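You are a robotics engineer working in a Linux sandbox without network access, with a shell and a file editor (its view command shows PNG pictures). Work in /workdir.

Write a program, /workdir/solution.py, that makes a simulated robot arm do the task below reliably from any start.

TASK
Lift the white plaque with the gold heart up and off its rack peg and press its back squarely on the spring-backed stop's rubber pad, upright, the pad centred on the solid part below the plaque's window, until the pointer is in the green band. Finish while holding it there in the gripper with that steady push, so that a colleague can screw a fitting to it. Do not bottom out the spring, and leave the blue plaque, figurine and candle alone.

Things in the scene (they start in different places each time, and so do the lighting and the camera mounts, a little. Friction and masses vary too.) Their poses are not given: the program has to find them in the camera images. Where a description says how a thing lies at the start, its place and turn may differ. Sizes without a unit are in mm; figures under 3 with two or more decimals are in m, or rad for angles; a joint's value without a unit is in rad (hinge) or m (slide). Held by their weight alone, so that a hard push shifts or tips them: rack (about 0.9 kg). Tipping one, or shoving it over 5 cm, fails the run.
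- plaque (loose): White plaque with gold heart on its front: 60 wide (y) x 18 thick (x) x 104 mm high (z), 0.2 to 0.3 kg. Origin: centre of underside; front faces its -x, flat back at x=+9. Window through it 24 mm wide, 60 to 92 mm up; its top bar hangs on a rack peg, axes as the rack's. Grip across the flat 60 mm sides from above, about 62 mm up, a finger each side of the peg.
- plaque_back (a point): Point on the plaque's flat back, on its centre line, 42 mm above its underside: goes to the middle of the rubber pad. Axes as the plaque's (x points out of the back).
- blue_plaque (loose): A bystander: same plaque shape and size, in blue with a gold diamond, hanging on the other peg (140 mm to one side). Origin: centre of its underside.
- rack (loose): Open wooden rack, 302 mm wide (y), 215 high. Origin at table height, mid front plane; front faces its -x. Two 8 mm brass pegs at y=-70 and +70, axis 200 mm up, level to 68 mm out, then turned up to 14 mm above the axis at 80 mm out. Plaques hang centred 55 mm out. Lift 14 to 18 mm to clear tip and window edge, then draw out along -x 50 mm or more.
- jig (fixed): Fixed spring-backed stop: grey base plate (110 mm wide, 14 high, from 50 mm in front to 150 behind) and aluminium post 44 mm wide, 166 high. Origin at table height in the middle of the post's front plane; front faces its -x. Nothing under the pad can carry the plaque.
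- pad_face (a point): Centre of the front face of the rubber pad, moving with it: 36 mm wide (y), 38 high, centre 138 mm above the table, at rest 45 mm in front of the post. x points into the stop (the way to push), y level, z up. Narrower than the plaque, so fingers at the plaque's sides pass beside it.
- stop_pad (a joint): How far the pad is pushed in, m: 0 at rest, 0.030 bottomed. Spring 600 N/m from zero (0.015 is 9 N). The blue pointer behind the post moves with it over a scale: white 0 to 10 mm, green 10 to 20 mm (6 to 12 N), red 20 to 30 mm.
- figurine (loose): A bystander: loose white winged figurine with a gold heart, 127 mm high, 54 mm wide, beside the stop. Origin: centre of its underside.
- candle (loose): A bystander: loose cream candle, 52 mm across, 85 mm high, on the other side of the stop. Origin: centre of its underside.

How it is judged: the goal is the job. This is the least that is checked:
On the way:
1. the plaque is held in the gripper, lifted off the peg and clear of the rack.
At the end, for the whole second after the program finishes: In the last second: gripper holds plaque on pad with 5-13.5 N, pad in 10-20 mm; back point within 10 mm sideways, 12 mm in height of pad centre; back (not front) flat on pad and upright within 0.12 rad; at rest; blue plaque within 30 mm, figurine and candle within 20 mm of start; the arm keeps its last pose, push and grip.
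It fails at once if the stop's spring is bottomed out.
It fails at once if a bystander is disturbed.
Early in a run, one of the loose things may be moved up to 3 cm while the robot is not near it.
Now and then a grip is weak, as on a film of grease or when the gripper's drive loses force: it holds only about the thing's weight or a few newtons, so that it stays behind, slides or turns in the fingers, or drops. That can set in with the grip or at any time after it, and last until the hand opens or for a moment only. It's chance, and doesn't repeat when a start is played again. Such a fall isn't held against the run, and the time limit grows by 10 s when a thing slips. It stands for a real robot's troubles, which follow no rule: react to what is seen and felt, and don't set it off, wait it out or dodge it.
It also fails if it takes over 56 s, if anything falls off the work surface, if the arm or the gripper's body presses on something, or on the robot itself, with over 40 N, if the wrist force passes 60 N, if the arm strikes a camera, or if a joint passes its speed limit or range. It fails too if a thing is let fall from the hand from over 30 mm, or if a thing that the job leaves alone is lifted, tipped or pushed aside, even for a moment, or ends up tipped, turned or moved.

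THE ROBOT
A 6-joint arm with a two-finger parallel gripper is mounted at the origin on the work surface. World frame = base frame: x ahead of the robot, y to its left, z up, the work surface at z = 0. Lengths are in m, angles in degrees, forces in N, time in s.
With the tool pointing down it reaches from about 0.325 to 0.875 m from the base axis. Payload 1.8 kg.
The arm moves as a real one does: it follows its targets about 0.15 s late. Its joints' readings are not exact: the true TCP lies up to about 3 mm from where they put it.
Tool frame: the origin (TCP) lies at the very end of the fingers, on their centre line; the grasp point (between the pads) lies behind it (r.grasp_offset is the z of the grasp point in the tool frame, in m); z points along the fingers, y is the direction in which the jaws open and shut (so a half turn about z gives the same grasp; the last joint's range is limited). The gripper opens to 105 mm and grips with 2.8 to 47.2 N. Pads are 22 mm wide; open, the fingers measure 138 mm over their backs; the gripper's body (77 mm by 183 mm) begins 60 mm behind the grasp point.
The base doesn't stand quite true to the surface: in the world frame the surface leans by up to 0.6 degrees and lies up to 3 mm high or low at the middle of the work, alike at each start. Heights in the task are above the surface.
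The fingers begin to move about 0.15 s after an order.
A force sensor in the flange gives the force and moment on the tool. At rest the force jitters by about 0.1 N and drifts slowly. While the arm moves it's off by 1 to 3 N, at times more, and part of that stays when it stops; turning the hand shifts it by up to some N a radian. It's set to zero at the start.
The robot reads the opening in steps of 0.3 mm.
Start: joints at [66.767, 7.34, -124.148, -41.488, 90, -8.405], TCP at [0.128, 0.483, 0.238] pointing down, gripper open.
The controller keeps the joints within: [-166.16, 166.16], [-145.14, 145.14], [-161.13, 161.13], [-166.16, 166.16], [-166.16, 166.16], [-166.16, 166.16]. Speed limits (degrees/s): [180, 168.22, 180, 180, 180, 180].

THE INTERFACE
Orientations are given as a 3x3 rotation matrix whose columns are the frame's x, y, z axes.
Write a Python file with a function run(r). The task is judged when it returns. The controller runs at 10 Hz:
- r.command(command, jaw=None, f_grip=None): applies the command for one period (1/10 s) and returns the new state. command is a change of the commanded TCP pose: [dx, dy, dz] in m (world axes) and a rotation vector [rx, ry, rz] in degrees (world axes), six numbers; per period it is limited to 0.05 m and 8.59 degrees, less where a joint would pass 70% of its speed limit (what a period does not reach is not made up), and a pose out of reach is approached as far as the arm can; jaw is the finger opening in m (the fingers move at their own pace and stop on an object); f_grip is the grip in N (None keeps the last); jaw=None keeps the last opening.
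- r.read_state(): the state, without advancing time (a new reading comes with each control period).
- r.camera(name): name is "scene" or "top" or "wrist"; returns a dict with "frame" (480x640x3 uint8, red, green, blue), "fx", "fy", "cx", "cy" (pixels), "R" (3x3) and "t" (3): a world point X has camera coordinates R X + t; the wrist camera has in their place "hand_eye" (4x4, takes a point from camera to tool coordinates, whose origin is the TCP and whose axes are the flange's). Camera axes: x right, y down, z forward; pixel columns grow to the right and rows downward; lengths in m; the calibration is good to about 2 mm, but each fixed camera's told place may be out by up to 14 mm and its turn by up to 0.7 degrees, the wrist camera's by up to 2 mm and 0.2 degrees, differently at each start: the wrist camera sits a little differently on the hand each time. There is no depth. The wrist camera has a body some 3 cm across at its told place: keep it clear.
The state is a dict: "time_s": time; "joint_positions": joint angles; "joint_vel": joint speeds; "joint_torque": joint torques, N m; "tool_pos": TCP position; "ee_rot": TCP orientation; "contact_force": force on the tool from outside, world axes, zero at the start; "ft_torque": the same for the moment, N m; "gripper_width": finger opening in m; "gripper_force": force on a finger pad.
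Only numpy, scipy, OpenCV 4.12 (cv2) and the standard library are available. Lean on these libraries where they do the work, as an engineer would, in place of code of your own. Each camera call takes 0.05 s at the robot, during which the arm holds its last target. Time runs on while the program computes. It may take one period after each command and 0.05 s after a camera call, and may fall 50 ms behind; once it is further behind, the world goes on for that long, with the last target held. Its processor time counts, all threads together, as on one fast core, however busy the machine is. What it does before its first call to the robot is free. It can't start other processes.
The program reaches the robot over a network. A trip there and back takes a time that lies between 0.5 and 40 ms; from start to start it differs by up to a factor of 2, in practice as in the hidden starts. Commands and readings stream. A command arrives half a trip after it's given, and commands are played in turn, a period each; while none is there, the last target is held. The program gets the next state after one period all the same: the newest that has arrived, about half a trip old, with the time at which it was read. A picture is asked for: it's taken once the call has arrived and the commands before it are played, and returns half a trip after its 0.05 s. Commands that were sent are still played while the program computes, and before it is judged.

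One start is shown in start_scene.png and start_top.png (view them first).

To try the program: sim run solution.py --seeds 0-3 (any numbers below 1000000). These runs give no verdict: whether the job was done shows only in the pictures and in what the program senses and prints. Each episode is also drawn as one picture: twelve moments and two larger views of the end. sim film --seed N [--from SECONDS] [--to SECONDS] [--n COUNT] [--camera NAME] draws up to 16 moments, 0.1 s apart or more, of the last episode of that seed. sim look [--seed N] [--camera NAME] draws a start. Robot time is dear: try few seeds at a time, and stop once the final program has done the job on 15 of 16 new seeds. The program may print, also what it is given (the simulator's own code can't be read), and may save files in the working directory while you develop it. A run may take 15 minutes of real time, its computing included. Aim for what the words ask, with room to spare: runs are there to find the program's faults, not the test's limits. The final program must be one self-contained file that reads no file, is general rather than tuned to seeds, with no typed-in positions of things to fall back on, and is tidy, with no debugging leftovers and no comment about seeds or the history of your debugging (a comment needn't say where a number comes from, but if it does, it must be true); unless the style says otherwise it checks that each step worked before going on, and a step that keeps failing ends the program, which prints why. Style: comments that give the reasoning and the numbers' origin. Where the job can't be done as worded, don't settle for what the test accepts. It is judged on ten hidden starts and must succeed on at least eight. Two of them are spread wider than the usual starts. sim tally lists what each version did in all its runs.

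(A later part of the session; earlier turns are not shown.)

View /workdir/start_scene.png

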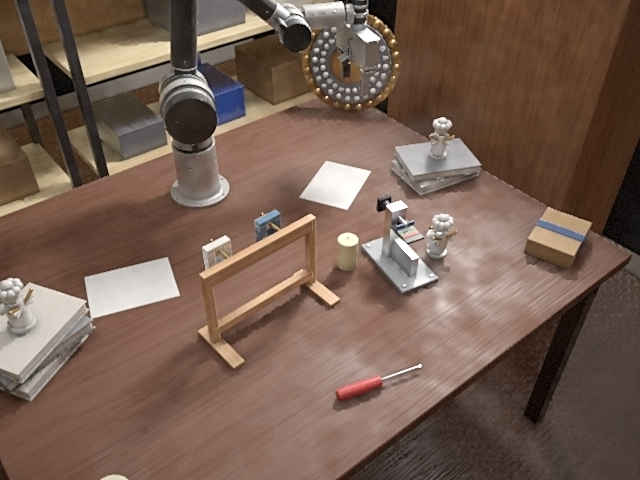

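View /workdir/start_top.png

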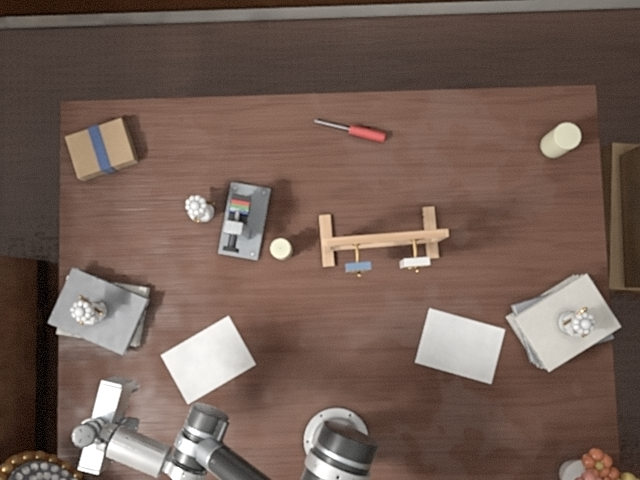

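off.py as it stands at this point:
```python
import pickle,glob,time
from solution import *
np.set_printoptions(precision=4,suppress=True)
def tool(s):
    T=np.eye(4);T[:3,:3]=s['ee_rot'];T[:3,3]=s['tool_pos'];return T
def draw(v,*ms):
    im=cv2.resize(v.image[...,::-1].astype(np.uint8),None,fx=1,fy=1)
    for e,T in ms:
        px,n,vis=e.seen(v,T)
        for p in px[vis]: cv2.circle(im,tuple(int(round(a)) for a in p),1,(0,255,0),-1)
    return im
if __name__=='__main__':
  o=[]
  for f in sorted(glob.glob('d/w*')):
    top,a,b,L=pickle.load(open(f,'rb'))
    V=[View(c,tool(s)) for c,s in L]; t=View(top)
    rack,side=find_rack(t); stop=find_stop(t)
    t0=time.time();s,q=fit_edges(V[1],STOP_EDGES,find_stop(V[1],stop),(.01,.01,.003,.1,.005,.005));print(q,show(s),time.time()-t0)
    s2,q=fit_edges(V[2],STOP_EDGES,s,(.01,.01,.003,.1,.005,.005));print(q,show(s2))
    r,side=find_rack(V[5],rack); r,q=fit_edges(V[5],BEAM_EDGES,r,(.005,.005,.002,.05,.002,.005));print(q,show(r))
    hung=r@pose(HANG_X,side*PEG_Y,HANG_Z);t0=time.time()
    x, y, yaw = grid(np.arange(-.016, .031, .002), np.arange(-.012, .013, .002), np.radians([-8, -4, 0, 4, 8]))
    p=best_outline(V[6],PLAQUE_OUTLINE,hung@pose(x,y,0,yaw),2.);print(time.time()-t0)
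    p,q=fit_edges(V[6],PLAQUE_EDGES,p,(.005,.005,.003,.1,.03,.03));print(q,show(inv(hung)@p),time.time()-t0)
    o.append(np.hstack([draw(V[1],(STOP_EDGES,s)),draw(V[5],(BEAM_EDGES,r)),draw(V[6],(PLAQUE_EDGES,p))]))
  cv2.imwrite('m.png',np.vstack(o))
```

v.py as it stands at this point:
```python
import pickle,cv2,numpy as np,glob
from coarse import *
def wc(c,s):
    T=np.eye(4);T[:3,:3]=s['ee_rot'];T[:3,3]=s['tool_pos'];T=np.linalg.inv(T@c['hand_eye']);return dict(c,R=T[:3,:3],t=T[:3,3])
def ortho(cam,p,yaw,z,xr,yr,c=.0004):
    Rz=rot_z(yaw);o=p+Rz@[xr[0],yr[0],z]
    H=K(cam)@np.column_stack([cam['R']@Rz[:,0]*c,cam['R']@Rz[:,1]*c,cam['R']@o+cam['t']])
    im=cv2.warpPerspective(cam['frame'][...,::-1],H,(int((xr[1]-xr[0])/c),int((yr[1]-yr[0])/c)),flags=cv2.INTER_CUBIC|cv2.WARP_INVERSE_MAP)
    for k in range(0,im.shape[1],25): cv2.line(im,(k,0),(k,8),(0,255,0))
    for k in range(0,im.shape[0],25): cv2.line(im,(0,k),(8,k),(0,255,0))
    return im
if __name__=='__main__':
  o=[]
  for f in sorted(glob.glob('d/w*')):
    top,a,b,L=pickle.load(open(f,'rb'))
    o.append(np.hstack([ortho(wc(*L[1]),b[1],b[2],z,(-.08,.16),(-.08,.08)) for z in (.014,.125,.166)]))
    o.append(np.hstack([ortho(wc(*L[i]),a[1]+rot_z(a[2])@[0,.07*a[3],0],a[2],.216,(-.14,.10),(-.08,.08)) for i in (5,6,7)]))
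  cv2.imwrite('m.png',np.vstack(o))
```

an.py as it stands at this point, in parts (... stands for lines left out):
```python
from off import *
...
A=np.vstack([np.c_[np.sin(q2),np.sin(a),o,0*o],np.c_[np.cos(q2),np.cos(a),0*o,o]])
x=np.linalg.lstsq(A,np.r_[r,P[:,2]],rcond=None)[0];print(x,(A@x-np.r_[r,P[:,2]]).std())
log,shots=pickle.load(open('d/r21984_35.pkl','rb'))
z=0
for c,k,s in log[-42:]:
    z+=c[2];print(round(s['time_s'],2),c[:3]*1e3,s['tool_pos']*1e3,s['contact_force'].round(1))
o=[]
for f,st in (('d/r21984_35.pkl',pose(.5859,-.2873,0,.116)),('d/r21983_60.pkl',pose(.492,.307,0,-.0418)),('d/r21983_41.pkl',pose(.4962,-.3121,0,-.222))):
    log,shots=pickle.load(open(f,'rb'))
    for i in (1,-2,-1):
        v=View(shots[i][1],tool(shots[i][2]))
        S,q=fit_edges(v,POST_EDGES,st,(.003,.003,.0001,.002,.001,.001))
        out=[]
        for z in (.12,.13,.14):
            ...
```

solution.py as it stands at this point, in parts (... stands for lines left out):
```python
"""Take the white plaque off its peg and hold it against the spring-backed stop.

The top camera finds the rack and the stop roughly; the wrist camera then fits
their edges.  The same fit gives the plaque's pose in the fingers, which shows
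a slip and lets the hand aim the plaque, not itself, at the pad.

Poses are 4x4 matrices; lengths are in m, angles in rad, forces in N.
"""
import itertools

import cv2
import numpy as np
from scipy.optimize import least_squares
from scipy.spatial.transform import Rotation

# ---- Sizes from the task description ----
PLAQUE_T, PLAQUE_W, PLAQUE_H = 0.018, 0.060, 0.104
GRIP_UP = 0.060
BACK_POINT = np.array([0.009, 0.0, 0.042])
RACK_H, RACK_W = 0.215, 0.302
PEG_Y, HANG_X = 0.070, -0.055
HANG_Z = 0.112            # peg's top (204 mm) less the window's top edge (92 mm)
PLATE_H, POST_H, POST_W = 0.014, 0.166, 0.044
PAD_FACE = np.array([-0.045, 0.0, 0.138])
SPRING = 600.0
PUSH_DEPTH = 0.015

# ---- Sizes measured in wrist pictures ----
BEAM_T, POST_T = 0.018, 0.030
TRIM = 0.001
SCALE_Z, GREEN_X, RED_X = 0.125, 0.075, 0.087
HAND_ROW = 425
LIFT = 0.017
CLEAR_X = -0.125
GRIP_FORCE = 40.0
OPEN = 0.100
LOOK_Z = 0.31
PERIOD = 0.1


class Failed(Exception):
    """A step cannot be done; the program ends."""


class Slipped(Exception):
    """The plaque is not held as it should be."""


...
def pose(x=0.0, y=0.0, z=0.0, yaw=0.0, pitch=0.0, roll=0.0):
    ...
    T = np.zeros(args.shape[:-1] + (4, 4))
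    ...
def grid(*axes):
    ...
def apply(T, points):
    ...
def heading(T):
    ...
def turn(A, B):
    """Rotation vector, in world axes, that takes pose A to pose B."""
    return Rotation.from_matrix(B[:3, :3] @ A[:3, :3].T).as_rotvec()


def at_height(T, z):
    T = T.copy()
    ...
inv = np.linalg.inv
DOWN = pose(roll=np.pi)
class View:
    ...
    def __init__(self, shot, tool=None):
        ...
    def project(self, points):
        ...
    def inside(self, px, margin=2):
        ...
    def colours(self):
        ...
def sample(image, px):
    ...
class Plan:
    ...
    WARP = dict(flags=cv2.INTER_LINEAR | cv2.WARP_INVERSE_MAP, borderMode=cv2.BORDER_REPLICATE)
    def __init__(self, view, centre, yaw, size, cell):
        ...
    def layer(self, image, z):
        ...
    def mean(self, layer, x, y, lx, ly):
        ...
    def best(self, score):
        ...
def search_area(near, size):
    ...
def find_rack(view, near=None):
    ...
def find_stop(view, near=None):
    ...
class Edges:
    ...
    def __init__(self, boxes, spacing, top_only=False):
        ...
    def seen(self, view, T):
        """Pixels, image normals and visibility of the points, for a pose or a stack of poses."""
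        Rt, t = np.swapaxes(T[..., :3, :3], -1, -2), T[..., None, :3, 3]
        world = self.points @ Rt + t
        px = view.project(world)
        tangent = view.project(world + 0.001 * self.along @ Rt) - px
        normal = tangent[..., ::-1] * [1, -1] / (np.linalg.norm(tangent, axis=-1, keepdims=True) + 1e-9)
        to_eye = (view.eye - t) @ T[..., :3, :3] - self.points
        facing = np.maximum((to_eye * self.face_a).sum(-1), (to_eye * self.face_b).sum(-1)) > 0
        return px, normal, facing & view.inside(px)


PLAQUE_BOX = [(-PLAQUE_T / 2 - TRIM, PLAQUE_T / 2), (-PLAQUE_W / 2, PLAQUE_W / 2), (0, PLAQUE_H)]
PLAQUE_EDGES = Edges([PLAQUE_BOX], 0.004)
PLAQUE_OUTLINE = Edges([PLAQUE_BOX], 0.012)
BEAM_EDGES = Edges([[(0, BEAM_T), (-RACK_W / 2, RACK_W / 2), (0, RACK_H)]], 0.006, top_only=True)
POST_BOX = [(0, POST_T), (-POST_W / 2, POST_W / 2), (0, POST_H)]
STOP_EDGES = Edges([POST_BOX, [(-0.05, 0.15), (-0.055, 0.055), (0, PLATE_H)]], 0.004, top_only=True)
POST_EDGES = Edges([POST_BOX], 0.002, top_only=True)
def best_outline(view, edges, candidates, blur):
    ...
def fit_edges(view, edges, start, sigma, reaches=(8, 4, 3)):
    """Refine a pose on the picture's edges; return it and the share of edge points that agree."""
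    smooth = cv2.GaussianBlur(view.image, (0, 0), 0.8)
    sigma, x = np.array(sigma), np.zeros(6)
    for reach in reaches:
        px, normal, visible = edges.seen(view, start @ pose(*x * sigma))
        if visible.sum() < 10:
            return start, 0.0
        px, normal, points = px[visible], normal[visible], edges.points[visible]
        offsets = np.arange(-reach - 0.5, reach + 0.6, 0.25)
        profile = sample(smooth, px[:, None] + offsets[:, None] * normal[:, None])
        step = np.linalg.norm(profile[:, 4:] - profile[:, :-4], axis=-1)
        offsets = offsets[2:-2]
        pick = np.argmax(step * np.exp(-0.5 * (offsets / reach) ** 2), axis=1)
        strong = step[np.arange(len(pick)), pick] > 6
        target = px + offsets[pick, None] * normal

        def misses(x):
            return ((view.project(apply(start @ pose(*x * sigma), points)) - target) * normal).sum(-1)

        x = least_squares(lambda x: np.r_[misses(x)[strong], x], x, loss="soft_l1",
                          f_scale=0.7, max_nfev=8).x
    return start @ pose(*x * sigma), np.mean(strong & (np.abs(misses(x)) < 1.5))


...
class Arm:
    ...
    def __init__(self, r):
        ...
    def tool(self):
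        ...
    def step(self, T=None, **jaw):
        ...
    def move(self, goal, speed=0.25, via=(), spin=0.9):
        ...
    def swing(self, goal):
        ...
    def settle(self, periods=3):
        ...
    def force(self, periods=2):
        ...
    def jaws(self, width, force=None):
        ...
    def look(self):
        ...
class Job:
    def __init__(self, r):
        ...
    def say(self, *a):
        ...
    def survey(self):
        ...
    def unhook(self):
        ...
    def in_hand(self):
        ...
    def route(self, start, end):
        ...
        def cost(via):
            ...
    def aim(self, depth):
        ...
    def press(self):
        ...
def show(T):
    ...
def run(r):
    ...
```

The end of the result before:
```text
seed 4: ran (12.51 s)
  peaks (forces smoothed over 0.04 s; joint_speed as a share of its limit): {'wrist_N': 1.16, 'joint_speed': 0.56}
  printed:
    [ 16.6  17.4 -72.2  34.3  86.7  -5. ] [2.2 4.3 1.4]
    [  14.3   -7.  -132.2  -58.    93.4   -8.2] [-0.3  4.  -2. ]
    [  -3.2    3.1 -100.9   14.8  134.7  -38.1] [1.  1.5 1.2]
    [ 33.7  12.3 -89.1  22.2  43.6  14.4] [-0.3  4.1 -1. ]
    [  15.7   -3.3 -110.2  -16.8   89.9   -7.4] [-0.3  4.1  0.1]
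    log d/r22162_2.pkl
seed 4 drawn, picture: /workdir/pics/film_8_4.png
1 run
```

```bash
cd /workdir; cat > an.py <<'E'
from off import *
Q=[];T=[]
for f in glob.glob('d/r*.pkl'):
    log,shots=pickle.load(open(f,'rb'))
    for c,k,s in log: Q.append(s['joint_positions']);T.append(tool(s))
Q=np.radians(Q);T=np.array(T);P=T[:,:3,3]
q1,q2,q3,q4,q5,q6=Q.T
a=q2-q3;b=a+q4
print(np.degrees(b).min(),np.degrees(b).max(),np.degrees(a-q4).min(),np.degrees(a-q4).max())
for nm,b in (('+',a+q4),('-',a-q4)):
  z=T[:,:3,2];loc=lambda v:np.c_[v[:,0]*np.cos(q1)+v[:,1]*np.sin(q1),-v[:,0]*np.sin(q1)+v[:,1]*np.cos(q1),v[:,2]]
  p=loc(P);zl=loc(z);o=np.ones_like(a);n=0*o
  A=np.vstack([np.c_[np.sin(q2),np.sin(a),np.sin(b),zl[:,0],o,n,n,np.cos(a)],np.c_[n,n,n,zl[:,1],n,o,n,n],np.c_[np.cos(q2),np.cos(a),np.cos(b),zl[:,2],n,n,o,-np.sin(a)]])
  y=p.T.ravel();x=np.linalg.lstsq(A,y,rcond=None)[0];print(nm,x,(A@x-y).std())
E
python3 an.py
```

View /workdir/pics/film_8_4.png

```text
67.14851129036171 123.95586047107324 55.10273333244145 215.89491738718277
+ [ 0.3937  0.3212  0.2038  0.2162 -0.      0.0731  0.277  -0.    ] 1.9967851474644617e-16
- [ 0.4008  0.4605 -0.1079  0.2197  0.1926  0.0731  0.3668  0.1313] 0.00908970693061735
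```

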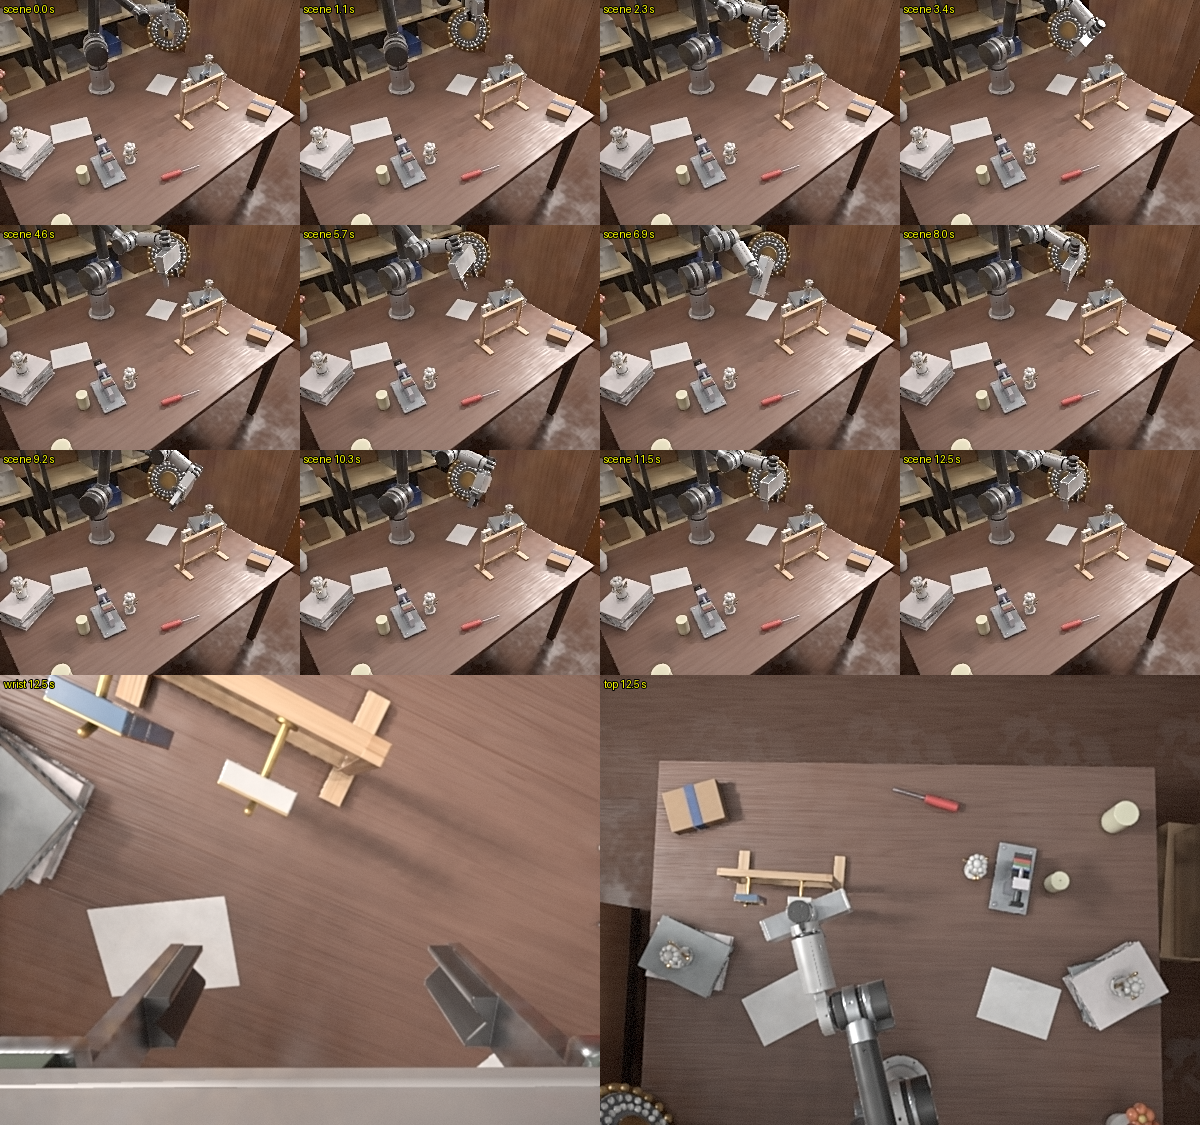

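```bash
cd /workdir; cat > an.py <<'E'
from off import *
from v import wc,ortho
o=[]
for f,rk,st in (('d/r21984_35.pkl',(.6368,.2479,-.061),(.5859,-.2873,.116)),('d/r21983_41.pkl',(.6469,.2549,.086),(.4962,-.3121,-.222))):
    log,shots=pickle.load(open(f,'rb'))
    o.append(np.hstack([ortho(wc(*shots[2][1:]),np.r_[rk[:2],0],rk[2],.016,(-.15,.15),(-.2,.2),.001),ortho(shots[0][1],np.r_[rk[:2],0],rk[2],.016,(-.15,.15),(-.2,.2),.001),ortho(wc(*shots[1][1:]),np.r_[st[:2],0],st[2],.08,(-.15,.15),(-.2,.2),.001)]))
cv2.imwrite('m.png',np.hstack(o))
E
python3 an.py
```

View /workdir/m.png

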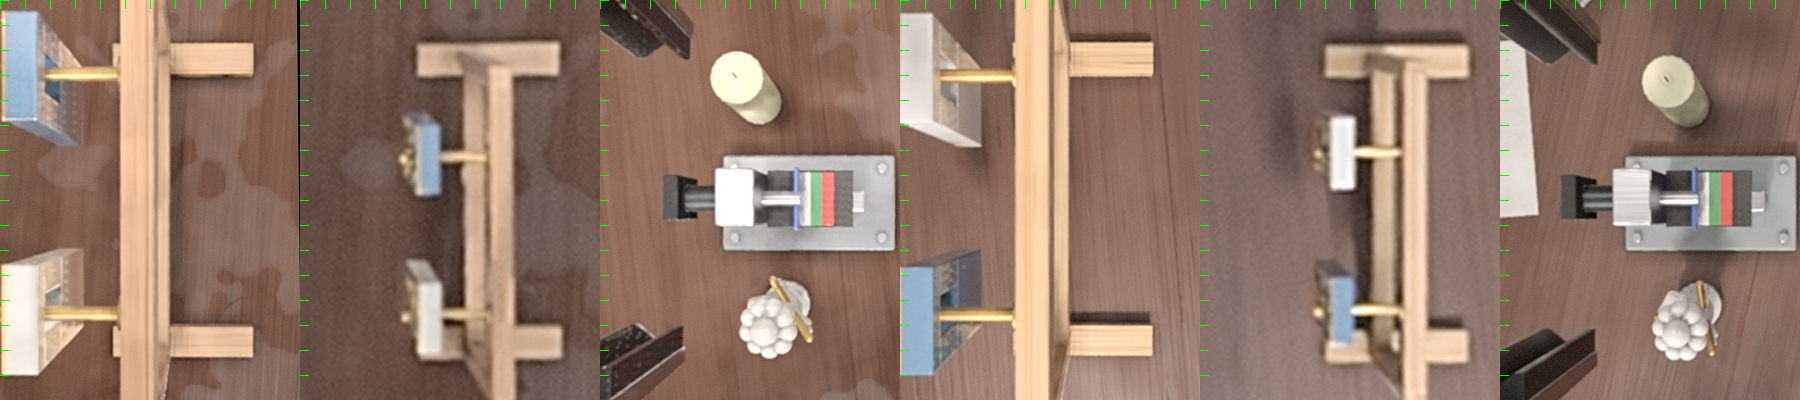

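```bash
cd /workdir; cat > solution.py <<'E'
"""Take the white plaque off its peg and hold it against the spring-backed stop.

The top camera finds the rack and the stop roughly; the wrist camera then fits
their edges.  The same fit gives the plaque's pose in the fingers, which shows
a slip and lets the arm aim the plaque itself at the pad.  The push is set by
the pointer's place on the scale and cross-checked by the force sensor.

After a slip the plaque is put back on its peg or stood on the table, and is
gripped anew.  A plaque that fell is looked for, stood up and gripped anew.

Poses are 4x4 matrices; lengths are in m, angles in rad, forces in N.
"""
import itertools

import cv2
import numpy as np
from numpy.linalg import inv, norm
from scipy.optimize import least_squares
from scipy.spatial.transform import Rotation

# ---- From the task description ----
PLAQUE_T, PLAQUE_W, PLAQUE_H = 0.018, 0.060, 0.104
WINDOW_W, WINDOW_Z = 0.024, (0.060, 0.092)
BACK_POINT = np.array([0.009, 0.0, 0.042])
RACK_H, RACK_W = 0.215, 0.302
PEG_Y, HANG_X = 0.070, -0.055
HANG_Z = 0.112               # the peg's top (204 mm) less the window's top (92 mm)
OFF_PEG_X = -0.093           # the peg's end (80 + 4 mm) plus half the plaque's thickness
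PLATE_H, POST_H, POST_W = 0.014, 0.166, 0.044
PAD_FACE = np.array([-0.045, 0.0, 0.138])
SPRING = 600.0               # N/m
GREEN_BAND = (0.010, 0.020)
PERIOD = 0.1

# ---- Measured in wrist pictures ----
BEAM_T, POST_T = 0.018, 0.030                   # depth of the rack's top beam and of the post
TRIM = 0.001                                    # gold trim standing out of the plaque's front
SCALE_Z, POINTER_Z = 0.126, 0.140               # heights of the scale and of the pointer
GREEN_X, RED_X = 0.075, 0.087                   # those bands, behind the post's front
HAND_ROW = 425                                  # the gripper's body hides the rows below this

# ---- Fitted to the arm's own joint and TCP readings ----
SHOULDER_Z, UPPER_ARM, FOREARM = 0.277, 0.3937, 0.3212
WRIST_LINK, WRIST_OFFSET, HAND_LENGTH = 0.2038, 0.0731, 0.2162

# ---- Choices ----
GRIP_UP = 0.060              # near the 62 mm asked for; also about the pad's top edge, so the push cannot tip it
GRIP_FORCE = 40.0            # friction must carry the 9 N push and the 3 N weight; the limit is 47 N
OPEN, SHUT = 0.100, 0.040    # 20 mm clear on each side; well inside the plaque, so a loss shows as a closing
LIFT = 0.017                 # 14 mm only just clears the peg's tip, 18 mm is the most allowed
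CLEAR_X = -0.125             # 70 mm drawn out: 30 mm between the peg's tip and the fingers
LOOK_Z = 0.31                # TCP height with everything at least 90 mm below the fingers
CARRY_Z = 0.20               # any lower and the elbow limit bars the way past a near rack
PUSH_DEPTH = np.mean(GREEN_BAND)
SLIP_SHIFT, SLIP_TURN = 0.004, 0.07             # a few times the scatter of the in-hand fit
ATTEMPTS = 5


class Failed(Exception):
    """A step cannot be done; the program ends."""


class Slipped(Exception):
    """The plaque is not held as it should be; it has to be gripped anew."""


# ---------------------------------------------------------------- geometry

def pose(x=0.0, y=0.0, z=0.0, yaw=0.0, pitch=0.0, roll=0.0):
    """A pose, or a stack of poses if the arguments are arrays."""
    args = np.stack(np.broadcast_arrays(x, y, z, yaw, pitch, roll), -1).astype(float)
    T = np.zeros(args.shape[:-1] + (4, 4))
    T[..., :3, :3] = Rotation.from_euler("ZYX", args[..., 3:]).as_matrix()
    T[..., :3, 3] = args[..., :3]
    T[..., 3, 3] = 1.0
    return T


DOWN = pose(roll=np.pi)      # fingers down, wrist camera on the +x side


def grid(*axes):
    return [g.ravel() for g in np.meshgrid(*axes, indexing="ij")]


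def around(half, step):
    return np.arange(-half, half + step / 2, step)


def apply(T, points):
    """Points carried by a pose; a stack of poses gives a stack of point sets."""
    return np.asarray(points) @ np.swapaxes(T[..., :3, :3], -1, -2) + (T[:3, 3] if T.ndim == 2 else T[:, None, :3, 3])


def heading(T):
    return np.arctan2(T[1, 0], T[0, 0])


def turn(A, B):
    """Rotation vector, in world axes, that takes pose A to pose B."""
    return Rotation.from_matrix(B[:3, :3] @ A[:3, :3].T).as_rotvec()


def at_height(T, z):
    T = T.copy()
    T[..., 2, 3] = z
    return T


def line(start, goal, via=(), shares=np.linspace(0, 1, 20)):
    """Poses at the given shares of the way along straight legs, turning evenly."""
    path = np.array([start[:3, 3], *via, goal[:3, 3]])
    run = np.r_[0, np.cumsum(norm(np.diff(path, axis=0), axis=1) + 1e-9)]
    T = pose(*[np.interp(shares * run[-1], run, axis) for axis in path.T])
    T[:, :3, :3] = Rotation.from_rotvec(np.outer(shares, turn(start, goal))).as_matrix() @ start[:3, :3]
    return T


def joints(T):
    """Joint angles for tool poses, elbow up as at the start; NaN where out of reach."""
    x, z = T[..., :3, 0], T[..., :3, 2]
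    wx, wy, wz = np.moveaxis(T[..., :3, 3] - HAND_LENGTH * z, -1, 0)
    with np.errstate(invalid="ignore"):
        radius = np.sqrt(wx ** 2 + wy ** 2 - WRIST_OFFSET ** 2)
        q1 = np.arctan2(wy, wx) - np.arctan2(WRIST_OFFSET, radius)
        c, s = np.cos(q1), np.sin(q1)
        rise = np.arctan2(z[..., 0] * c + z[..., 1] * s, -z[..., 2])      # of the wrist link
        link = np.stack([np.cos(rise) * c, np.cos(rise) * s, np.sin(rise)], -1)
        out, up = radius - WRIST_LINK * np.cos(rise), wz - WRIST_LINK * np.sin(rise) - SHOULDER_Z
        bend = np.arccos((out ** 2 + up ** 2 - UPPER_ARM ** 2 - FOREARM ** 2) / (2 * UPPER_ARM * FOREARM))
        q2 = np.arctan2(out, up) - np.arctan2(FOREARM * np.sin(bend), UPPER_ARM + FOREARM * np.cos(bend))
        q5 = np.arccos(z[..., 0] * s - z[..., 1] * c)
    q6 = np.arctan2((x * np.cross(z, link)).sum(-1), (x * link).sum(-1))
    return np.stack([q1, q2, -bend, np.pi / 2 - rise - q2 - bend, q5, q6], -1)


def frames(q):
    """Poses of the wrist link's inner end and of the tool, for joint angles."""
    q1, q2, q3, q4, q5, q6 = np.moveaxis(q, -1, 0)
    inner = (pose(z=SHOULDER_Z, yaw=q1, pitch=q2) @ pose(z=UPPER_ARM, pitch=-q3)
             @ pose(y=WRIST_OFFSET, z=FOREARM, pitch=q4 - np.pi / 2))
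    return inner, inner @ pose(WRIST_LINK, roll=q5 + np.pi / 2) @ pose(z=HAND_LENGTH, yaw=q6)


def arc(start, goal, shares=np.linspace(0, 1, 20)):
    """Poses along an even move of all joints, which stays inside the joints' ranges."""
    a, b = joints(start), joints(goal)
    return frames(a + np.outer(shares, b - a))[1]


class Room:
    """Boxes round the things on the table, to check that the hand fits before it moves."""
    # The controller's limits less a few degrees; joint 5 keeps off the wrist's singularities.
    LOW = np.radians([-160, -140, -159, -160, 20, -160])
    HIGH = np.radians([160, 140, -20, 160, 160, 160])
    RACK = [[(-0.003, 0.021), (-0.155, 0.155), (0, RACK_H)],             # frame
            [(-0.086, 0), (-0.105, 0.105), (0.108, 0.220)],              # pegs and what hangs on them
            [(-0.040, 0.105), (0.122, 0.160), (0, 0.018)],               # feet, measured in pictures
            [(-0.040, 0.105), (-0.160, -0.122), (0, 0.018)]]
    STOP = [[(-0.05, 0.15), (-0.055, 0.055), (0, PLATE_H)],
            [(-0.045, 0.13), (-0.03, 0.03), (0.11, POST_H)],             # pad, post and scale
            [(-0.06, 0.09), (0.065, 0.185), (0, 0.13)],                  # figurine and candle stand
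            [(-0.06, 0.09), (-0.185, -0.065), (0, 0.13)]]                # about 125 mm to each side
    CORNERS = np.column_stack(grid((-0.009, 0.009), (-0.03, 0, 0.03), (0, 0.05, PLAQUE_H)))

    def __init__(self, rack, stop, camera):
        self.boxes = [(inv(rack), np.array(self.RACK)), (inv(stop), np.array(self.STOP))]
        # Beyond the two fixtures the table carries other things: the hand stays between them.
        self.sides = min(rack[1, 3], stop[1, 3]) - 0.2, max(rack[1, 3], stop[1, 3]) + 0.2
        body = grid((-0.0385, 0.0385), np.linspace(-0.0915, 0.0915, 7), (-0.0715, -0.11, -0.15), (0,))
        self.hand = np.vstack([np.column_stack(body), [*camera, 0.025], [0, 0, -HAND_LENGTH, 0.045]])

    def gap(self, tools, held=None):
        """Least free distance at each tool pose, with open jaws or holding; negative if barred."""
        half = (OPEN if held is None else PLAQUE_W) / 2 + 0.008
        fingers = np.column_stack(grid((0,), (-half, half), (-0.01, -0.035, -0.06), (0.011,)))
        extra = fingers if held is None else np.vstack([fingers, np.pad(apply(held, self.CORNERS), ((0, 0), (0, 1)))])
        balls = np.vstack([self.hand, extra])
        points, radii = apply(tools, balls[:, :3]), balls[:, 3]
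        gaps = np.minimum(points[..., 1] - self.sides[0], self.sides[1] - points[..., 1]) + 0.03
        gaps = np.minimum(gaps, norm(points[..., :2], axis=-1) - 0.12)                 # the arm's own base
        count = len(self.hand)                                                         # only these keep off the table
        gaps[:, :count] = np.minimum(gaps[:, :count], points[:, :count, 2])
        for to_local, boxes in self.boxes:
            local = apply(to_local, points)[..., None, :]
            outside = np.maximum(np.maximum(boxes[..., 0] - local, local - boxes[..., 1]), 0)
            gaps = np.minimum(gaps, norm(outside, axis=-1).min(-1))
        q = joints(tools)
        reachable = ((q > self.LOW) & (q < self.HIGH)).all(-1)
        reachable &= frames(np.nan_to_num(q))[0][:, 2, 3] > 0.12                       # wrist housing off the table
        return np.where(reachable, (gaps - radii).min(-1), -1.0)

    def detour(self, start, goal, held):
        """Via points of the shortest way that keeps 25 mm free (or as much as its ends have)."""
        a, b = start[:3, 3], goal[:3, 3]
        vias = np.column_stack(grid(np.arange(0.27, 0.62, 0.025), np.linspace(a[1], b[1], 9), [max(a[2], b[2])]))
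        vias = vias[np.argsort(norm(vias - a, axis=1) + norm(vias - b, axis=1))]
        wanted = min(0.025, self.gap(np.array([start, goal]), held).min() - 0.002)
        for least in (wanted, 0.008):
            for via in [(), *vias[:, None]]:
                if self.gap(line(start, goal, via, np.linspace(0.05, 0.95, 24)), held).min() > max(least, 0):
                    return via
        raise Failed("there is no free way to carry the plaque")


# ------------------------------------------------------------------ vision

class View:
    """A picture with its projection from the world; the wrist camera needs the tool's pose."""

    def __init__(self, shot, tool=None):
        self.tool = tool
        self.image = shot["frame"].astype(np.float32)
        Rt = np.column_stack([shot["R"], shot["t"]]) if tool is None else inv(tool @ shot["hand_eye"])[:3]
        self.eye = -Rt[:, :3].T @ Rt[:, 3]
        self.P = np.array([[shot["fx"], 0, shot["cx"]], [0, shot["fy"], shot["cy"]], [0, 0, 1]]) @ Rt

    def project(self, points):
        q = points @ self.P[:, :3].T + self.P[:, 3]
        return q[..., :2] / q[..., 2:]

    def inside(self, px):
        return ((px > 2) & (px < (self.image.shape[1] - 3, HAND_ROW))).all(-1)

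    def colours(self):
        """Log brightness and colour shares: their contrasts hardly change with the lighting."""
        red, green, blue = cv2.split(self.image + 1)
        total = red + green + blue
        return {"light": np.log(total), "blue": (blue - red) / total,
                "green": (green - np.maximum(red, blue)) / total,
                "red": (red - np.maximum(green, blue)) / total}


def sample(image, px):
    px = px.astype(np.float32)
    return cv2.remap(image, px[..., 0], px[..., 1], cv2.INTER_LINEAR, borderMode=cv2.BORDER_REPLICATE)


class Plan:
    """A square of the scene as seen straight from above, turned to a trial heading."""
    WARP = dict(flags=cv2.INTER_LINEAR | cv2.WARP_INVERSE_MAP, borderMode=cv2.BORDER_REPLICATE)

    def __init__(self, view, centre, yaw, size, cell):
        self.view, self.cell, self.n = view, cell, int(size / cell)
        self.corner = pose(centre[0], centre[1], 0, yaw) @ pose(-size / 2, -size / 2)

    def layer(self, image, z):
        """The image laid on the level plane at height z."""
        cells = np.array([[self.cell, 0, 0], [0, self.cell, 0], [0, 0, z], [0, 0, 1]])
        return cv2.warpPerspective(image, self.view.P @ self.corner @ cells, (self.n, self.n), **self.WARP)

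    def mean(self, layer, x, y, lx, ly):
        """For every trial origin, the mean over an lx by ly patch centred at (x, y) from it."""
        kernel = tuple(2 * int(length / self.cell / 2) + 1 for length in (lx, ly))
        shift = np.array([[1, 0, x / self.cell], [0, 1, y / self.cell]])
        return cv2.warpAffine(cv2.blur(layer, kernel), shift, (self.n, self.n), **self.WARP)

    def best(self, score):
        _, value, _, (i, j) = cv2.minMaxLoc(score)
        return value, self.corner @ pose(i * self.cell, j * self.cell)


def plans(view, near):
    """Plans of the arm's whole working area with fronts towards it, or of the ground near a pose."""
    if near is None:
        return (Plan(view, (0.55, 0), yaw, 1.3, 0.004) for yaw in np.radians(around(60, 4)))
    return (Plan(view, near[:2, 3], heading(near) + yaw, 0.44, 0.002) for yaw in np.radians(around(16, 2)))


def find_rack(view, near=None):
    """Rough pose of the rack and the white plaque's side (+1 or -1), or None.

    Looks for a light beam with a bright top on one peg and a blue top on the other.
    Each contrast is divided by its usual size, so a true rack scores about 1.
    """
    colours, found = view.colours(), []
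    for plan in plans(view, near):
        light, blue = (plan.layer(colours[c], RACK_H) for c in ("light", "blue"))
        front, on, behind = (plan.mean(light, BEAM_T / 2 + dx, 0, 0.012, RACK_W - 0.02) for dx in (-0.02, 0, 0.03))
        beam = np.maximum(on - (front + behind) / 2, 0) / 0.5
        between = plan.mean(light, HANG_X, 0, 0.012, 0.036)
        along_peg = np.ones((1, 2 * int(0.012 / plan.cell) + 1))       # a plaque may hang off its usual place
        for side in (1, -1):
            white = cv2.dilate(plan.mean(light, HANG_X, side * PEG_Y, 0.012, 0.052), along_peg) - between
            other = cv2.dilate(plan.mean(blue, HANG_X, -side * PEG_Y, 0.012, 0.052), along_peg)
            found.append((*plan.best(np.cbrt(beam * np.maximum(white, 0) / 0.7 * np.maximum(other, 0) / 0.1)), side))
    score, rack, side = max(found, key=lambda f: f[0])
    return (rack, side) if score > 0.4 else None


def find_stop(view, near=None):
    """Rough pose of the stop, or None: a grey plate on the brown table, under a green and a red band."""
    colours, found = view.colours(), []
    for plan in plans(view, near):
        blue = plan.layer(colours["blue"], PLATE_H)
        plate = (plan.mean(blue, 0.05, 0, 0.196, 0.108) - plan.mean(blue, 0.05, 0, 0.228, 0.140)) / 0.03
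        green = plan.mean(plan.layer(colours["green"], SCALE_Z), GREEN_X, 0, 0.004, 0.036)
        red = plan.mean(plan.layer(colours["red"], SCALE_Z), RED_X, 0, 0.004, 0.036)
        scale = cv2.dilate(np.minimum(3 * green, red), np.ones((7, 7)))
        found.append(plan.best(plate * np.clip(scale / 0.04, 0, 1)))
    score, stop = max(found, key=lambda f: f[0])       # about 1 for a true stop
    return stop if score > 0.25 else None


def box_edges(box, top_only=False):
    """A box's edges, each as its two ends and the normals of the two faces that meet there."""
    box, axes = np.array(box, float), np.eye(3)
    for along, i, j in itertools.product(range(3), (0, 1), (0, 1)):
        a, b = [k for k in range(3) if k != along]
        if not top_only or (b == 2 and j == 1):
            corner = axes[a] * box[a, i] + axes[b] * box[b, j]
            yield (*(corner + axes[along] * end for end in box[along]), axes[a] * (2 * i - 1), axes[b] * (2 * j - 1))


def window_edges():
    """The rim of the plaque's window, on the front and on the back."""
    for side in (1, -1):
        face = np.array([side, 0.0, 0.0])
        rim = [np.array([side * PLAQUE_T / 2, y * WINDOW_W / 2, WINDOW_Z[z]]) for y, z in ((1, 0), (1, 1), (-1, 1), (-1, 0))]
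        for k in range(4):
            yield rim[k - 1], rim[k], face, face


class Edges:
    """Points spread along a model's edges."""

    def __init__(self, spacing, *edges):
        rows = []
        for a, b, *faces in itertools.chain(*edges):
            count = max(2, round(norm(b - a) / spacing))
            rows += [(a + (b - a) * (k + 0.5) / count, (b - a) / norm(b - a), *faces) for k in range(count)]
        self.points, self.along, self.face_a, self.face_b = np.transpose(rows, (1, 0, 2))

    def seen(self, view, T):
        """Pixels, image normals and visibility of the points, for a pose or a stack of poses."""
        px = view.project(apply(T, self.points))
        tangent = view.project(apply(T, self.points + 0.001 * self.along)) - px
        normal = tangent[..., ::-1] * [1, -1] / (norm(tangent, axis=-1, keepdims=True) + 1e-9)
        to_eye = apply(inv(T), [view.eye]) - self.points
        facing = np.maximum((to_eye * self.face_a).sum(-1), (to_eye * self.face_b).sum(-1)) > 0
        return px, normal, facing & view.inside(px)


PLAQUE_BOX = [(-PLAQUE_T / 2 - TRIM, PLAQUE_T / 2), (-PLAQUE_W / 2, PLAQUE_W / 2), (0, PLAQUE_H)]
POST_BOX = [(0, POST_T), (-POST_W / 2, POST_W / 2), (0, POST_H)]
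PLATE_BOX = [(-0.05, 0.15), (-0.055, 0.055), (0, PLATE_H)]
PLAQUE_EDGES = Edges(0.004, box_edges(PLAQUE_BOX), window_edges())
PLAQUE_OUTLINE = Edges(0.014, box_edges(PLAQUE_BOX), window_edges())     # sparse, for searching
BEAM_EDGES = Edges(0.005, box_edges([(0, BEAM_T), (-RACK_W / 2, RACK_W / 2), (0, RACK_H)], True))
POST_EDGES = Edges(0.002, box_edges(POST_BOX, True))
STOP_EDGES = Edges(0.004, box_edges(POST_BOX, True), box_edges(PLATE_BOX, True))


def best_outline(view, edges, candidates, blur):
    """The candidate pose whose edges lie best on the picture's; blur (pixels) spans the candidates' spacing."""
    smooth = cv2.GaussianBlur(view.image, (0, 0), blur)
    px, normal, visible = edges.seen(view, candidates)
    step = norm(sample(smooth, px + blur * normal) - sample(smooth, px - blur * normal), axis=-1)
    # Saturating the contrast keeps one strong edge from outvoting a whole faint outline.
    return candidates[np.argmax((np.tanh(step / 40) * visible).sum(-1) / (visible.sum(-1) + 10))]


def fit_edges(view, edges, start, sigma):
    """Refine a pose on the picture's edges; return it and the share of edge points that agree.

    sigma is how far x, y, z, yaw, pitch and roll may be from the start, in the model's axes.
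    """
    smooth = cv2.GaussianBlur(view.image, (0, 0), 0.8)
    sigma, x = np.array(sigma), np.zeros(6)
    for reach in (6, 4, 3):                            # pixels searched to each side of an edge
        px, normal, visible = edges.seen(view, start @ pose(*x * sigma))
        if visible.sum() < 20:
            return start, 0.0
        px, normal, points = px[visible], normal[visible], edges.points[visible]
        offsets = around(reach + 0.5, 0.25)
        profile = sample(smooth, px[:, None] + offsets[:, None] * normal[:, None])
        step, offsets = norm(profile[:, 4:] - profile[:, :-4], axis=-1), offsets[2:-2]
        pick = np.argmax(step * np.exp(-0.5 * (offsets / reach) ** 2), axis=1)
        strong = step[np.arange(len(pick)), pick] > 6  # grey levels per pixel: above the noise
        target = px + offsets[pick, None] * normal

        def misses(x):
            return ((view.project(apply(start @ pose(*x * sigma), points)) - target) * normal).sum(-1)

        x = least_squares(lambda x: np.r_[misses(x)[strong], x], x, loss="soft_l1", f_scale=0.7, max_nfev=6).x
    return start @ pose(*x * sigma), np.mean(strong & (abs(misses(x)) < 1.5))


def read_pointer(view, stop):
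    """The pad's depth by the pointer's distance from the start of the green band, or None before it."""
    x, y = np.meshgrid(np.arange(0.060, 0.086, 0.00025), [-0.019, -0.016, -0.013, 0.013, 0.016, 0.019])  # beside the rod
    colours = view.colours()
    blue, green = (sample(colours[c], view.project(apply(stop, np.dstack([x, y, np.full_like(x, z)])))).mean(0)
                   for c, z in (("blue", POINTER_Z), ("green", SCALE_Z)))
    if blue.max() < 0.1 or green.max() < 0.06:
        return None
    pointer, band = x[0, blue > blue.max() / 2].mean(), x[0, green > green.max() / 2].min()
    return GREEN_BAND[0] + pointer - band if band < pointer else None


def find_fallen(view, near):
    """Pose of the plaque lying or standing on the table near a place, or None."""
    return None


# --------------------------------------------------------------------- arm

class Arm:
    """Smooth moves on top of the incremental command interface."""

    def __init__(self, r):
        self.r = r
        self.state = r.read_state()
        self.target = self.tool
        self.holding = False

    @property
    def tool(self):
        T = np.eye(4)
        T[:3, :3], T[:3, 3] = self.state["ee_rot"], self.state["tool_pos"]
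        return T

    def step(self, T=None, **jaw):
        """Command a pose (or the last one) for one period, watching for the jaws closing on nothing."""
        T = self.target if T is None else T
        self.state = self.r.command(np.r_[T[:3, 3] - self.target[:3, 3], np.degrees(turn(self.target, T))], **jaw)
        self.target = T
        if self.holding and self.state["gripper_width"] < PLAQUE_W - 0.008:
            self.holding = False
            raise Slipped("the plaque is not between the fingers")

    @staticmethod
    def ease(seconds):
        """Shares of the way, one a period, that start and end gently."""
        steps = int(seconds / PERIOD) + 3
        return 0.5 - 0.5 * np.cos(np.pi * np.arange(1, steps + 1) / steps)

    def move(self, goal, speed=0.25, via=()):
        """Straight legs at a mean speed, turning no faster than 0.8 rad/s (the peak stays in the period's limit)."""
        length = norm(np.diff([self.target[:3, 3], *via, goal[:3, 3]], axis=0), axis=1).sum()
        for T in line(self.target, goal, via, self.ease(max(length / speed, norm(turn(self.target, goal)) / 0.8))):
            self.step(T)

    def shift(self, offset, speed):
        self.move(pose(*offset) @ self.target, speed)

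    def swing(self, goal):
        """An even move of all joints, for long ways above the things on the table."""
        path = arc(self.target, goal)
        length = norm(np.diff(path[:, :3, 3], axis=0), axis=1).sum()
        angle = max(sum(norm(turn(a, b)) for a, b in zip(path, path[1:])), abs(joints(goal) - joints(self.target)).max())
        for T in arc(self.target, goal, self.ease(max(length / 0.32, angle / 0.95))):
            self.step(T)

    def settle(self, periods=3):
        """Wait out the arm's 0.15 s lag."""
        for _ in range(periods):
            self.step()

    def force(self):
        """Mean force over two periods.  Its zero shifts as the hand turns, so only differences are used."""
        readings = []
        for _ in range(2):
            self.step()
            readings.append(self.state["contact_force"])
        return np.mean(readings, axis=0)

    def jaws(self, width):
        """Order an opening and wait until the fingers have started and stopped."""
        self.holding = False
        self.step(jaw=width, f_grip=GRIP_FORCE)
        self.settle(2)
        for _ in range(20):
            before = self.state["gripper_width"]
            self.step()
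            if abs(self.state["gripper_width"] - before) < 0.0005:
                break

    def look(self, wait=3):
        """A wrist picture at rest.  Later moves count from the pose read now, which cancels the arm's sag."""
        self.settle(wait)
        shot = self.r.camera("wrist")
        self.state = self.r.read_state()
        self.target = self.tool
        return View(shot, self.tool)


# --------------------------------------------------------------------- job

class Job:
    def __init__(self, r):
        self.r, self.arm = r, Arm(r)
        self.camera = r.camera("wrist")["hand_eye"][:3, 3]
        self.top_grasp = pose(z=GRIP_UP) @ DOWN @ pose(z=-r.grasp_offset)   # the tool in the plaque's frame
        self.rack = self.stop = self.side = self.room = None
        self.hung = None         # the plaque's pose on its peg, for as long as it is there
        self.held = None         # the plaque's pose in the tool frame, as last seen ...
        self.gripped = None      # ... and as it was when the fingers shut

    def say(self, *text):
        print(f"{self.arm.state['time_s']:4.1f} s:", *text)

    def work(self):
        self.find_fixtures()
        self.measure_stop()
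        self.measure_rack()
        for _ in range(ATTEMPTS):
            try:
                if self.hung is not None:
                    self.unhook()
                else:
                    self.take_from_table(self.set_down() if self.arm.holding else self.stand_fallen())
                self.press()
                return
            except Slipped as why:
                self.say(why)
        raise Failed(f"the plaque could not be held in {ATTEMPTS} attempts")

    # ---- finding things

    def find_fixtures(self):
        for _ in range(3):
            top = View(self.r.camera("top"))
            rack, self.stop = find_rack(top), find_stop(top)
            if rack is not None and self.stop is not None:
                self.rack, self.side = rack
                self.arm.move(at_height(self.arm.target, LOOK_Z))
                return
        raise Failed("the top camera does not show both the rack and the stop")

    def measure_stop(self):
        """Fit the plate and the post.  Their bevels blur their size, so the height is left as told."""
        for rise in (0, 0.04, 0.08):
            self.arm.swing(self.stop @ pose(0.03, 0, LOOK_Z + rise) @ DOWN)    # has the whole plate in view
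            view = self.arm.look()
            rough = find_stop(view, self.stop)
            if rough is None:
                continue
            x, y, yaw = grid(around(0.02, 0.002), around(0.006, 0.002), np.radians(around(3, 1.5)))
            rough = best_outline(view, STOP_EDGES, rough @ pose(x, y, 0, yaw), 1.5)
            self.stop, agree = fit_edges(view, STOP_EDGES, rough, (0.01, 0.01, 1e-5, 0.1, 1e-4, 1e-4))
            self.say('DBG stop', agree, show(self.stop))
            if agree > 0.7 and fit_edges(view, POST_EDGES, self.stop, [1e-4] * 6)[1] > 0.5:
                return
        raise Failed("the wrist camera cannot make out the stop")

    def measure_rack(self):
        """Fit the top beam, which gives the pegs' direction; the rack may have been moved meanwhile."""
        for rise in (0, 0.04, 0.08):
            self.arm.swing(at_height(self.rack @ pose(HANG_X), LOOK_Z + rise) @ DOWN)
            view = self.arm.look()
            rough = find_rack(view, self.rack)
            if rough is None:
                continue
            x, y, yaw = grid(around(0.004, 0.002), around(0.012, 0.002), np.radians(around(2, 1)))
            beam = best_outline(view, BEAM_EDGES, rough[0] @ pose(x, y, 0, yaw), 1.5)
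            self.rack, agree = fit_edges(view, BEAM_EDGES, beam, (0.005, 0.005, 0.002, 0.05, 1e-4, 1e-4))
            self.say('DBG rack', agree, show(self.rack))
            if agree > 0.5:
                self.side = rough[1]
                self.hung = self.rack @ pose(HANG_X, self.side * PEG_Y, HANG_Z)
                self.room = Room(self.rack, self.stop, self.camera)
                return
        raise Failed("the wrist camera cannot make out the rack")

    def find_upright(self, expected, reach):
        """From above, measure the upright plaque within reach (along its x) of a pose; None if it is not there."""
        self.arm.move(expected @ pose(z=0.085) @ self.top_grasp)               # fingers 35 mm over its top
        x, y, yaw = grid(around(reach, 0.002), around(0.012, 0.002), np.radians(around(8, 4)))
        for _ in range(3):
            view = self.arm.look()
            rough = best_outline(view, PLAQUE_OUTLINE, expected @ pose(x, y, 0, yaw), 2.0)
            plaque, agree = fit_edges(view, PLAQUE_EDGES, rough, (0.005, 0.005, 0.003, 0.1, 0.03, 0.03))
            self.say('DBG upright', agree, show(inv(expected) @ plaque))
            if agree > 0.6:
                return plaque
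        return None

    # ---- gripping

    def grip(self, plaque, speed):
        """Go to the grasp that self.held describes and shut the fingers."""
        self.arm.move(plaque @ inv(self.held), speed)
        self.arm.settle(1)
        self.arm.jaws(SHUT)
        if self.arm.state["gripper_width"] > PLAQUE_W + 0.004:
            raise Slipped("the fingers shut on something wider than the plaque")
        self.arm.holding = True
        self.gripped = self.held
        self.see_held(1)
        if self.moved(self.gripped)[0] > 0.008:
            raise Slipped("the grip is off its place")
        self.gripped = self.held

    def see_held(self, wait=3):
        """Measure the plaque in the fingers.  The flat pads leave it free only to slide and turn in their plane."""
        view = self.arm.look(wait)
        free = (0.005, 0.001, 0.005, 1e-4, 0.1, 1e-4)
        plaque, agree = fit_edges(view, PLAQUE_EDGES, view.tool @ self.held, free)
        if agree < 0.7:
            x, z, pitch = grid(around(0.016, 0.002), np.arange(-0.048, 0.013, 0.004), np.radians(around(30, 5)))
            slides = pose(x, 0, z + GRIP_UP, pitch=pitch) @ pose(z=-GRIP_UP)
            rough = best_outline(view, PLAQUE_OUTLINE, view.tool @ self.gripped @ slides, 3.0)
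            other, other_agree = fit_edges(view, PLAQUE_EDGES, rough, free)
            self.say('DBG search', agree, other_agree)
            if other_agree > agree + 0.05:
                plaque, agree = other, other_agree
        self.say('DBG held', round(agree, 2), show(inv(self.gripped) @ inv(view.tool) @ plaque), self.arm.state['contact_force'].round(1), round(self.arm.state['gripper_force']))
        if agree < 0.4:
            raise Slipped("the plaque cannot be made out in the fingers")
        self.held = inv(view.tool) @ plaque
        return view

    def moved(self, before):
        """How far the plaque's grip point has shifted, and the plaque turned, in the fingers."""
        point = [0, 0, GRIP_UP]
        return norm(apply(self.held, point) - apply(before, point)), norm(turn(before, self.held))

    def check_grip(self, wait=3):
        view = self.see_held(wait)
        shift, angle = self.moved(self.gripped)
        if shift > SLIP_SHIFT or angle > SLIP_TURN:
            raise Slipped(f"the plaque slid {shift * 1000:.0f} mm and turned {np.degrees(angle):.0f} degrees in the fingers")
        if self.arm.state["gripper_force"] < GRIP_FORCE / 2:
            raise Slipped("the gripper has lost its force")
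        return view

    def unhook(self):
        """Grip the hanging plaque, lift it over the peg's tip and draw it out."""
        arm = self.arm
        if self.held is not None:
            self.let_go_on_peg()
        plaque = self.find_upright(self.rack @ pose(HANG_X, self.side * PEG_Y, HANG_Z), 0.032)
        if plaque is None:
            self.hung = None
            raise Slipped("the plaque is not on its peg")
        # The jaws square the plaque to the rack, so that the window slides freely along the peg.
        self.hung = pose(*apply(plaque, [0, 0, GRIP_UP]), heading(self.rack)) @ pose(z=-GRIP_UP)
        self.held = inv(self.top_grasp)
        self.grip(self.hung, 0.1)
        self.hung = arm.target @ self.held
        arm.shift((0, 0, LIFT), 0.04)
        # The rack tips with a pull too small for the moving force sensor, so the camera checks
        # the grip before the window meets the upturned tip, on it, and after it.
        for x in (-0.068, -0.085, CLEAR_X):
            self.check_grip(2)
            arm.shift(self.rack[:3, 0] * (x - self.place_on_peg()), 0.06)
        self.hung = None
        self.check_grip(2)

    def place_on_peg(self):
        return apply(inv(self.rack) @ self.arm.target @ self.held, [0, 0, WINDOW_Z[1]])[0]

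    def let_go_on_peg(self):
        """Bring the window's top edge back to where it hung, open, and rise clear."""
        arm = self.arm
        if arm.holding:
            top = [0, 0, WINDOW_Z[1]]
            way = apply(self.hung, top) - apply(arm.target @ self.held, top)
            arm.shift(way * (1, 1, 0), 0.06)
            arm.shift((0, 0, np.clip(way[2], -LIFT, 0)), 0.04)
            arm.settle(1)
        arm.jaws(OPEN)
        arm.shift((0, 0, 0.06), 0.2)

    # ---- getting a new grip by way of the table

    def spots(self, yaws):
        """Upright places for the plaque on the open table, between the arm and the fixtures."""
        radius, bearing, yaw = grid(np.arange(0.375, 0.58, 0.025), np.radians(around(50, 5)), yaws)
        spots = pose(radius * np.cos(bearing), radius * np.sin(bearing), 0, yaw)
        ahead = [apply(inv(T), spots[:, :3, 3]) for T in (self.rack, self.stop)]
        nearest = np.where(abs(ahead[0][:, 1]) < abs(ahead[1][:, 1]), ahead[0][:, 0], ahead[1][:, 0])
        return spots[nearest < -0.1]

    def set_down(self):
        """Stand the slipping plaque on the nearest free spot and return its pose there."""
        arm = self.arm
        depth = apply(inv(self.stop), arm.target[:3, 3])[0] + 0.115
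        if abs(apply(inv(self.stop), arm.target[:3, 3])[1]) < 0.05 and depth > 0:
            arm.shift(-self.stop[:3, 0] * depth, 0.08)                         # back off the pad first
        self.see_held(1)
        spots = self.spots([heading(arm.target)])
        tools = spots @ inv(self.held)
        gaps = np.min([self.room.gap(pose(z=z) @ tools, held) for z in (0, 0.05, 0.1, 0.15) for held in (None, self.held)], axis=0)
        if gaps.max() < 0.015:
            raise Failed("there is no free spot to stand the plaque on")
        spot = spots[np.argmin(np.where(gaps >= 0.015, norm(tools[:, :2, 3] - arm.target[:2, 3], axis=1), np.inf))]
        self.carry(at_height(spot @ inv(self.held), arm.target[2, 3]))
        return self.stand(spot)

    def stand(self, spot):
        """Lower the plaque upright until the table bears it, and open.  Returns its pose."""
        arm = self.arm
        arm.move(pose(z=0.025) @ spot @ inv(self.held), 0.2)
        self.see_held(2)
        arm.move(pose(z=0.007) @ spot @ inv(self.held), 0.08)                  # the table may be 6 mm high or low
        arm.settle(1)
        zero = arm.force()[2]
        for _ in range(10):
            arm.step(pose(z=-0.0015) @ arm.target)
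            if arm.state["contact_force"][2] - zero > 3.0:                     # more than the plaque's weight
                arm.step(pose(z=0.002) @ arm.target)                           # take back the lag
                break
        arm.settle(1)
        arm.jaws(OPEN)
        arm.shift(-0.07 * arm.target[:3, 2], 0.2)
        return spot

    def take_from_table(self, standing):
        plaque = self.find_upright(standing, 0.016)
        if plaque is None:
            raise Slipped("the plaque is not standing where it was left")
        self.held = inv(self.top_grasp)
        self.grip(pose(*plaque[:3, 3], heading(plaque)), 0.12)
        self.arm.shift((0, 0, 0.012), 0.06)
        self.check_grip(2)
        self.arm.move(at_height(self.arm.target, 0.15), 0.2)

    def stand_fallen(self):
        arm = self.arm
        arm.jaws(OPEN)
        arm.move(at_height(arm.target, 0.36))
        arm.look()
        self.r.camera('top')
        raise Failed('dropped')

    # ---- pressing

    def carry(self, goal):
        self.arm.move(goal, 0.2, self.room.detour(self.arm.target, goal, self.held))

    def aim(self, depth):
        """Tool pose that holds the plaque upright and square, its back point this far past the pad's rest."""
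        return self.stop @ pose(*PAD_FACE - BACK_POINT + (depth, 0, 0)) @ inv(self.held)

    def press(self):
        arm, axes = self.arm, self.stop[:3, :3]
        arm.move(at_height(arm.target, CARRY_Z), 0.2)
        self.carry(at_height(self.aim(-0.05), CARRY_Z))
        self.check_grip(1)                                                     # before it is over the stop's plate
        arm.move(self.aim(-0.012), 0.1)
        # With the post and the plaque in one picture, the arm's and the camera's errors drop out.
        stop, agree = fit_edges(self.check_grip(), POST_EDGES, self.stop, (0.003, 0.003, 1e-5, 1e-4, 1e-4, 1e-4))
        self.say('DBG post', agree, show(inv(self.stop) @ stop))
        if agree > 0.4:
            self.stop = stop
        arm.move(self.aim(-0.004), 0.04)
        arm.settle(1)
        zero = arm.force()
        advance, shear, steady = 0.008, np.zeros(3), 0
        for _ in range(12):
            # Steps of at most 6 mm past contact: a weak grip shows before the plaque is pushed out of it.
            # Yielding 0.1 mm/N sideways and upwards sheds the friction that builds up on the rubber.
            arm.shift(axes @ ((advance, 0, 0) + shear * 0.0001), 0.04)
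            arm.settle(1)
            felt = (arm.force() - zero) @ axes
            view = self.check_grip(0)
            push, shear = -felt[0], felt * (0, 1, 1)
            pointer = read_pointer(view, self.stop)
            miss = apply(inv(self.stop) @ view.tool @ self.held, BACK_POINT) - PAD_FACE
            self.say('DBG push', felt.round(1), pointer, (miss * 1e3).round(1))
            depth = miss[0] if pointer is None else pointer
            if push > 15 or miss[0] > 0.024 or abs(push - SPRING * max(depth, 0)) > 5:
                arm.shift(-axes[:, 0] * 0.03, 0.05)
                raise Failed(f"a push of {push:.1f} N does not fit a depth of {depth * 1000:.0f} mm")
            good = pointer is not None and abs(depth - PUSH_DEPTH) < 0.002 and 6 < push < 12 and norm(shear) < 3
            steady = steady + 1 if good else 0
            if steady == 2:
                self.say(f"holding: pointer at {depth * 1000:.1f} mm, push {push:.1f} N, back point "
                         f"{miss[1] * 1000:+.1f} mm sideways and {miss[2] * 1000:+.1f} mm up from the pad's centre")
                return
            wanted = PUSH_DEPTH - (depth if pointer is None else (2 * depth + push / SPRING) / 3)
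            advance, shear = (0.0, np.zeros(3)) if good else (np.clip(wanted, -0.006, 0.006), shear)
        raise Failed("the pointer and the push did not settle in the green band")


def show(T):
    return np.r_[T[:3, 3] * 1e3, Rotation.from_matrix(T[:3, :3]).as_euler('ZYX', degrees=True)].round(1)


def run(r):
    job = Job(r)
    try:
        job.work()
    except Failed as why:
        job.say("gave up:", why)
E
cat > an.py <<'E'
from off import *
Q=[];T=[]
for f in glob.glob('d/r*.pkl'):
    log,shots=pickle.load(open(f,'rb'))
    for c,k,s in log: Q.append(s['joint_positions']);T.append(tool(s))
    if len(shots)>8:
        print([read_pointer(View(shots[i][1],tool(shots[i][2])),{'d/r21984_35.pkl':pose(.5835,-.2863,0,.116),'d/r21983_60.pkl':pose(.490,.3075,0,-.0418),'d/r21983_41.pkl':pose(.4942,-.3096,0,-.222)}[f]) for i in (-3,-2,-1)])
Q=np.radians(Q);T=np.array(T)
print(abs(joints(T)-Q).max(0),abs(frames(Q)[1]-T).max())
E
python3 an.py; sed -i 's/^_run=run/np.set_printoptions(suppress=True,precision=4)\n_run=run/' rec.py
```

```text
[None, None, np.float64(0.013624999999999998)]
[None, None, np.float64(0.013874999999999998)]
[None, None, np.float64(0.013124999999999998)]
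[0.     0.0003 0.0004 0.0002 0.     0.    ] 8.944077027661645e-05
```

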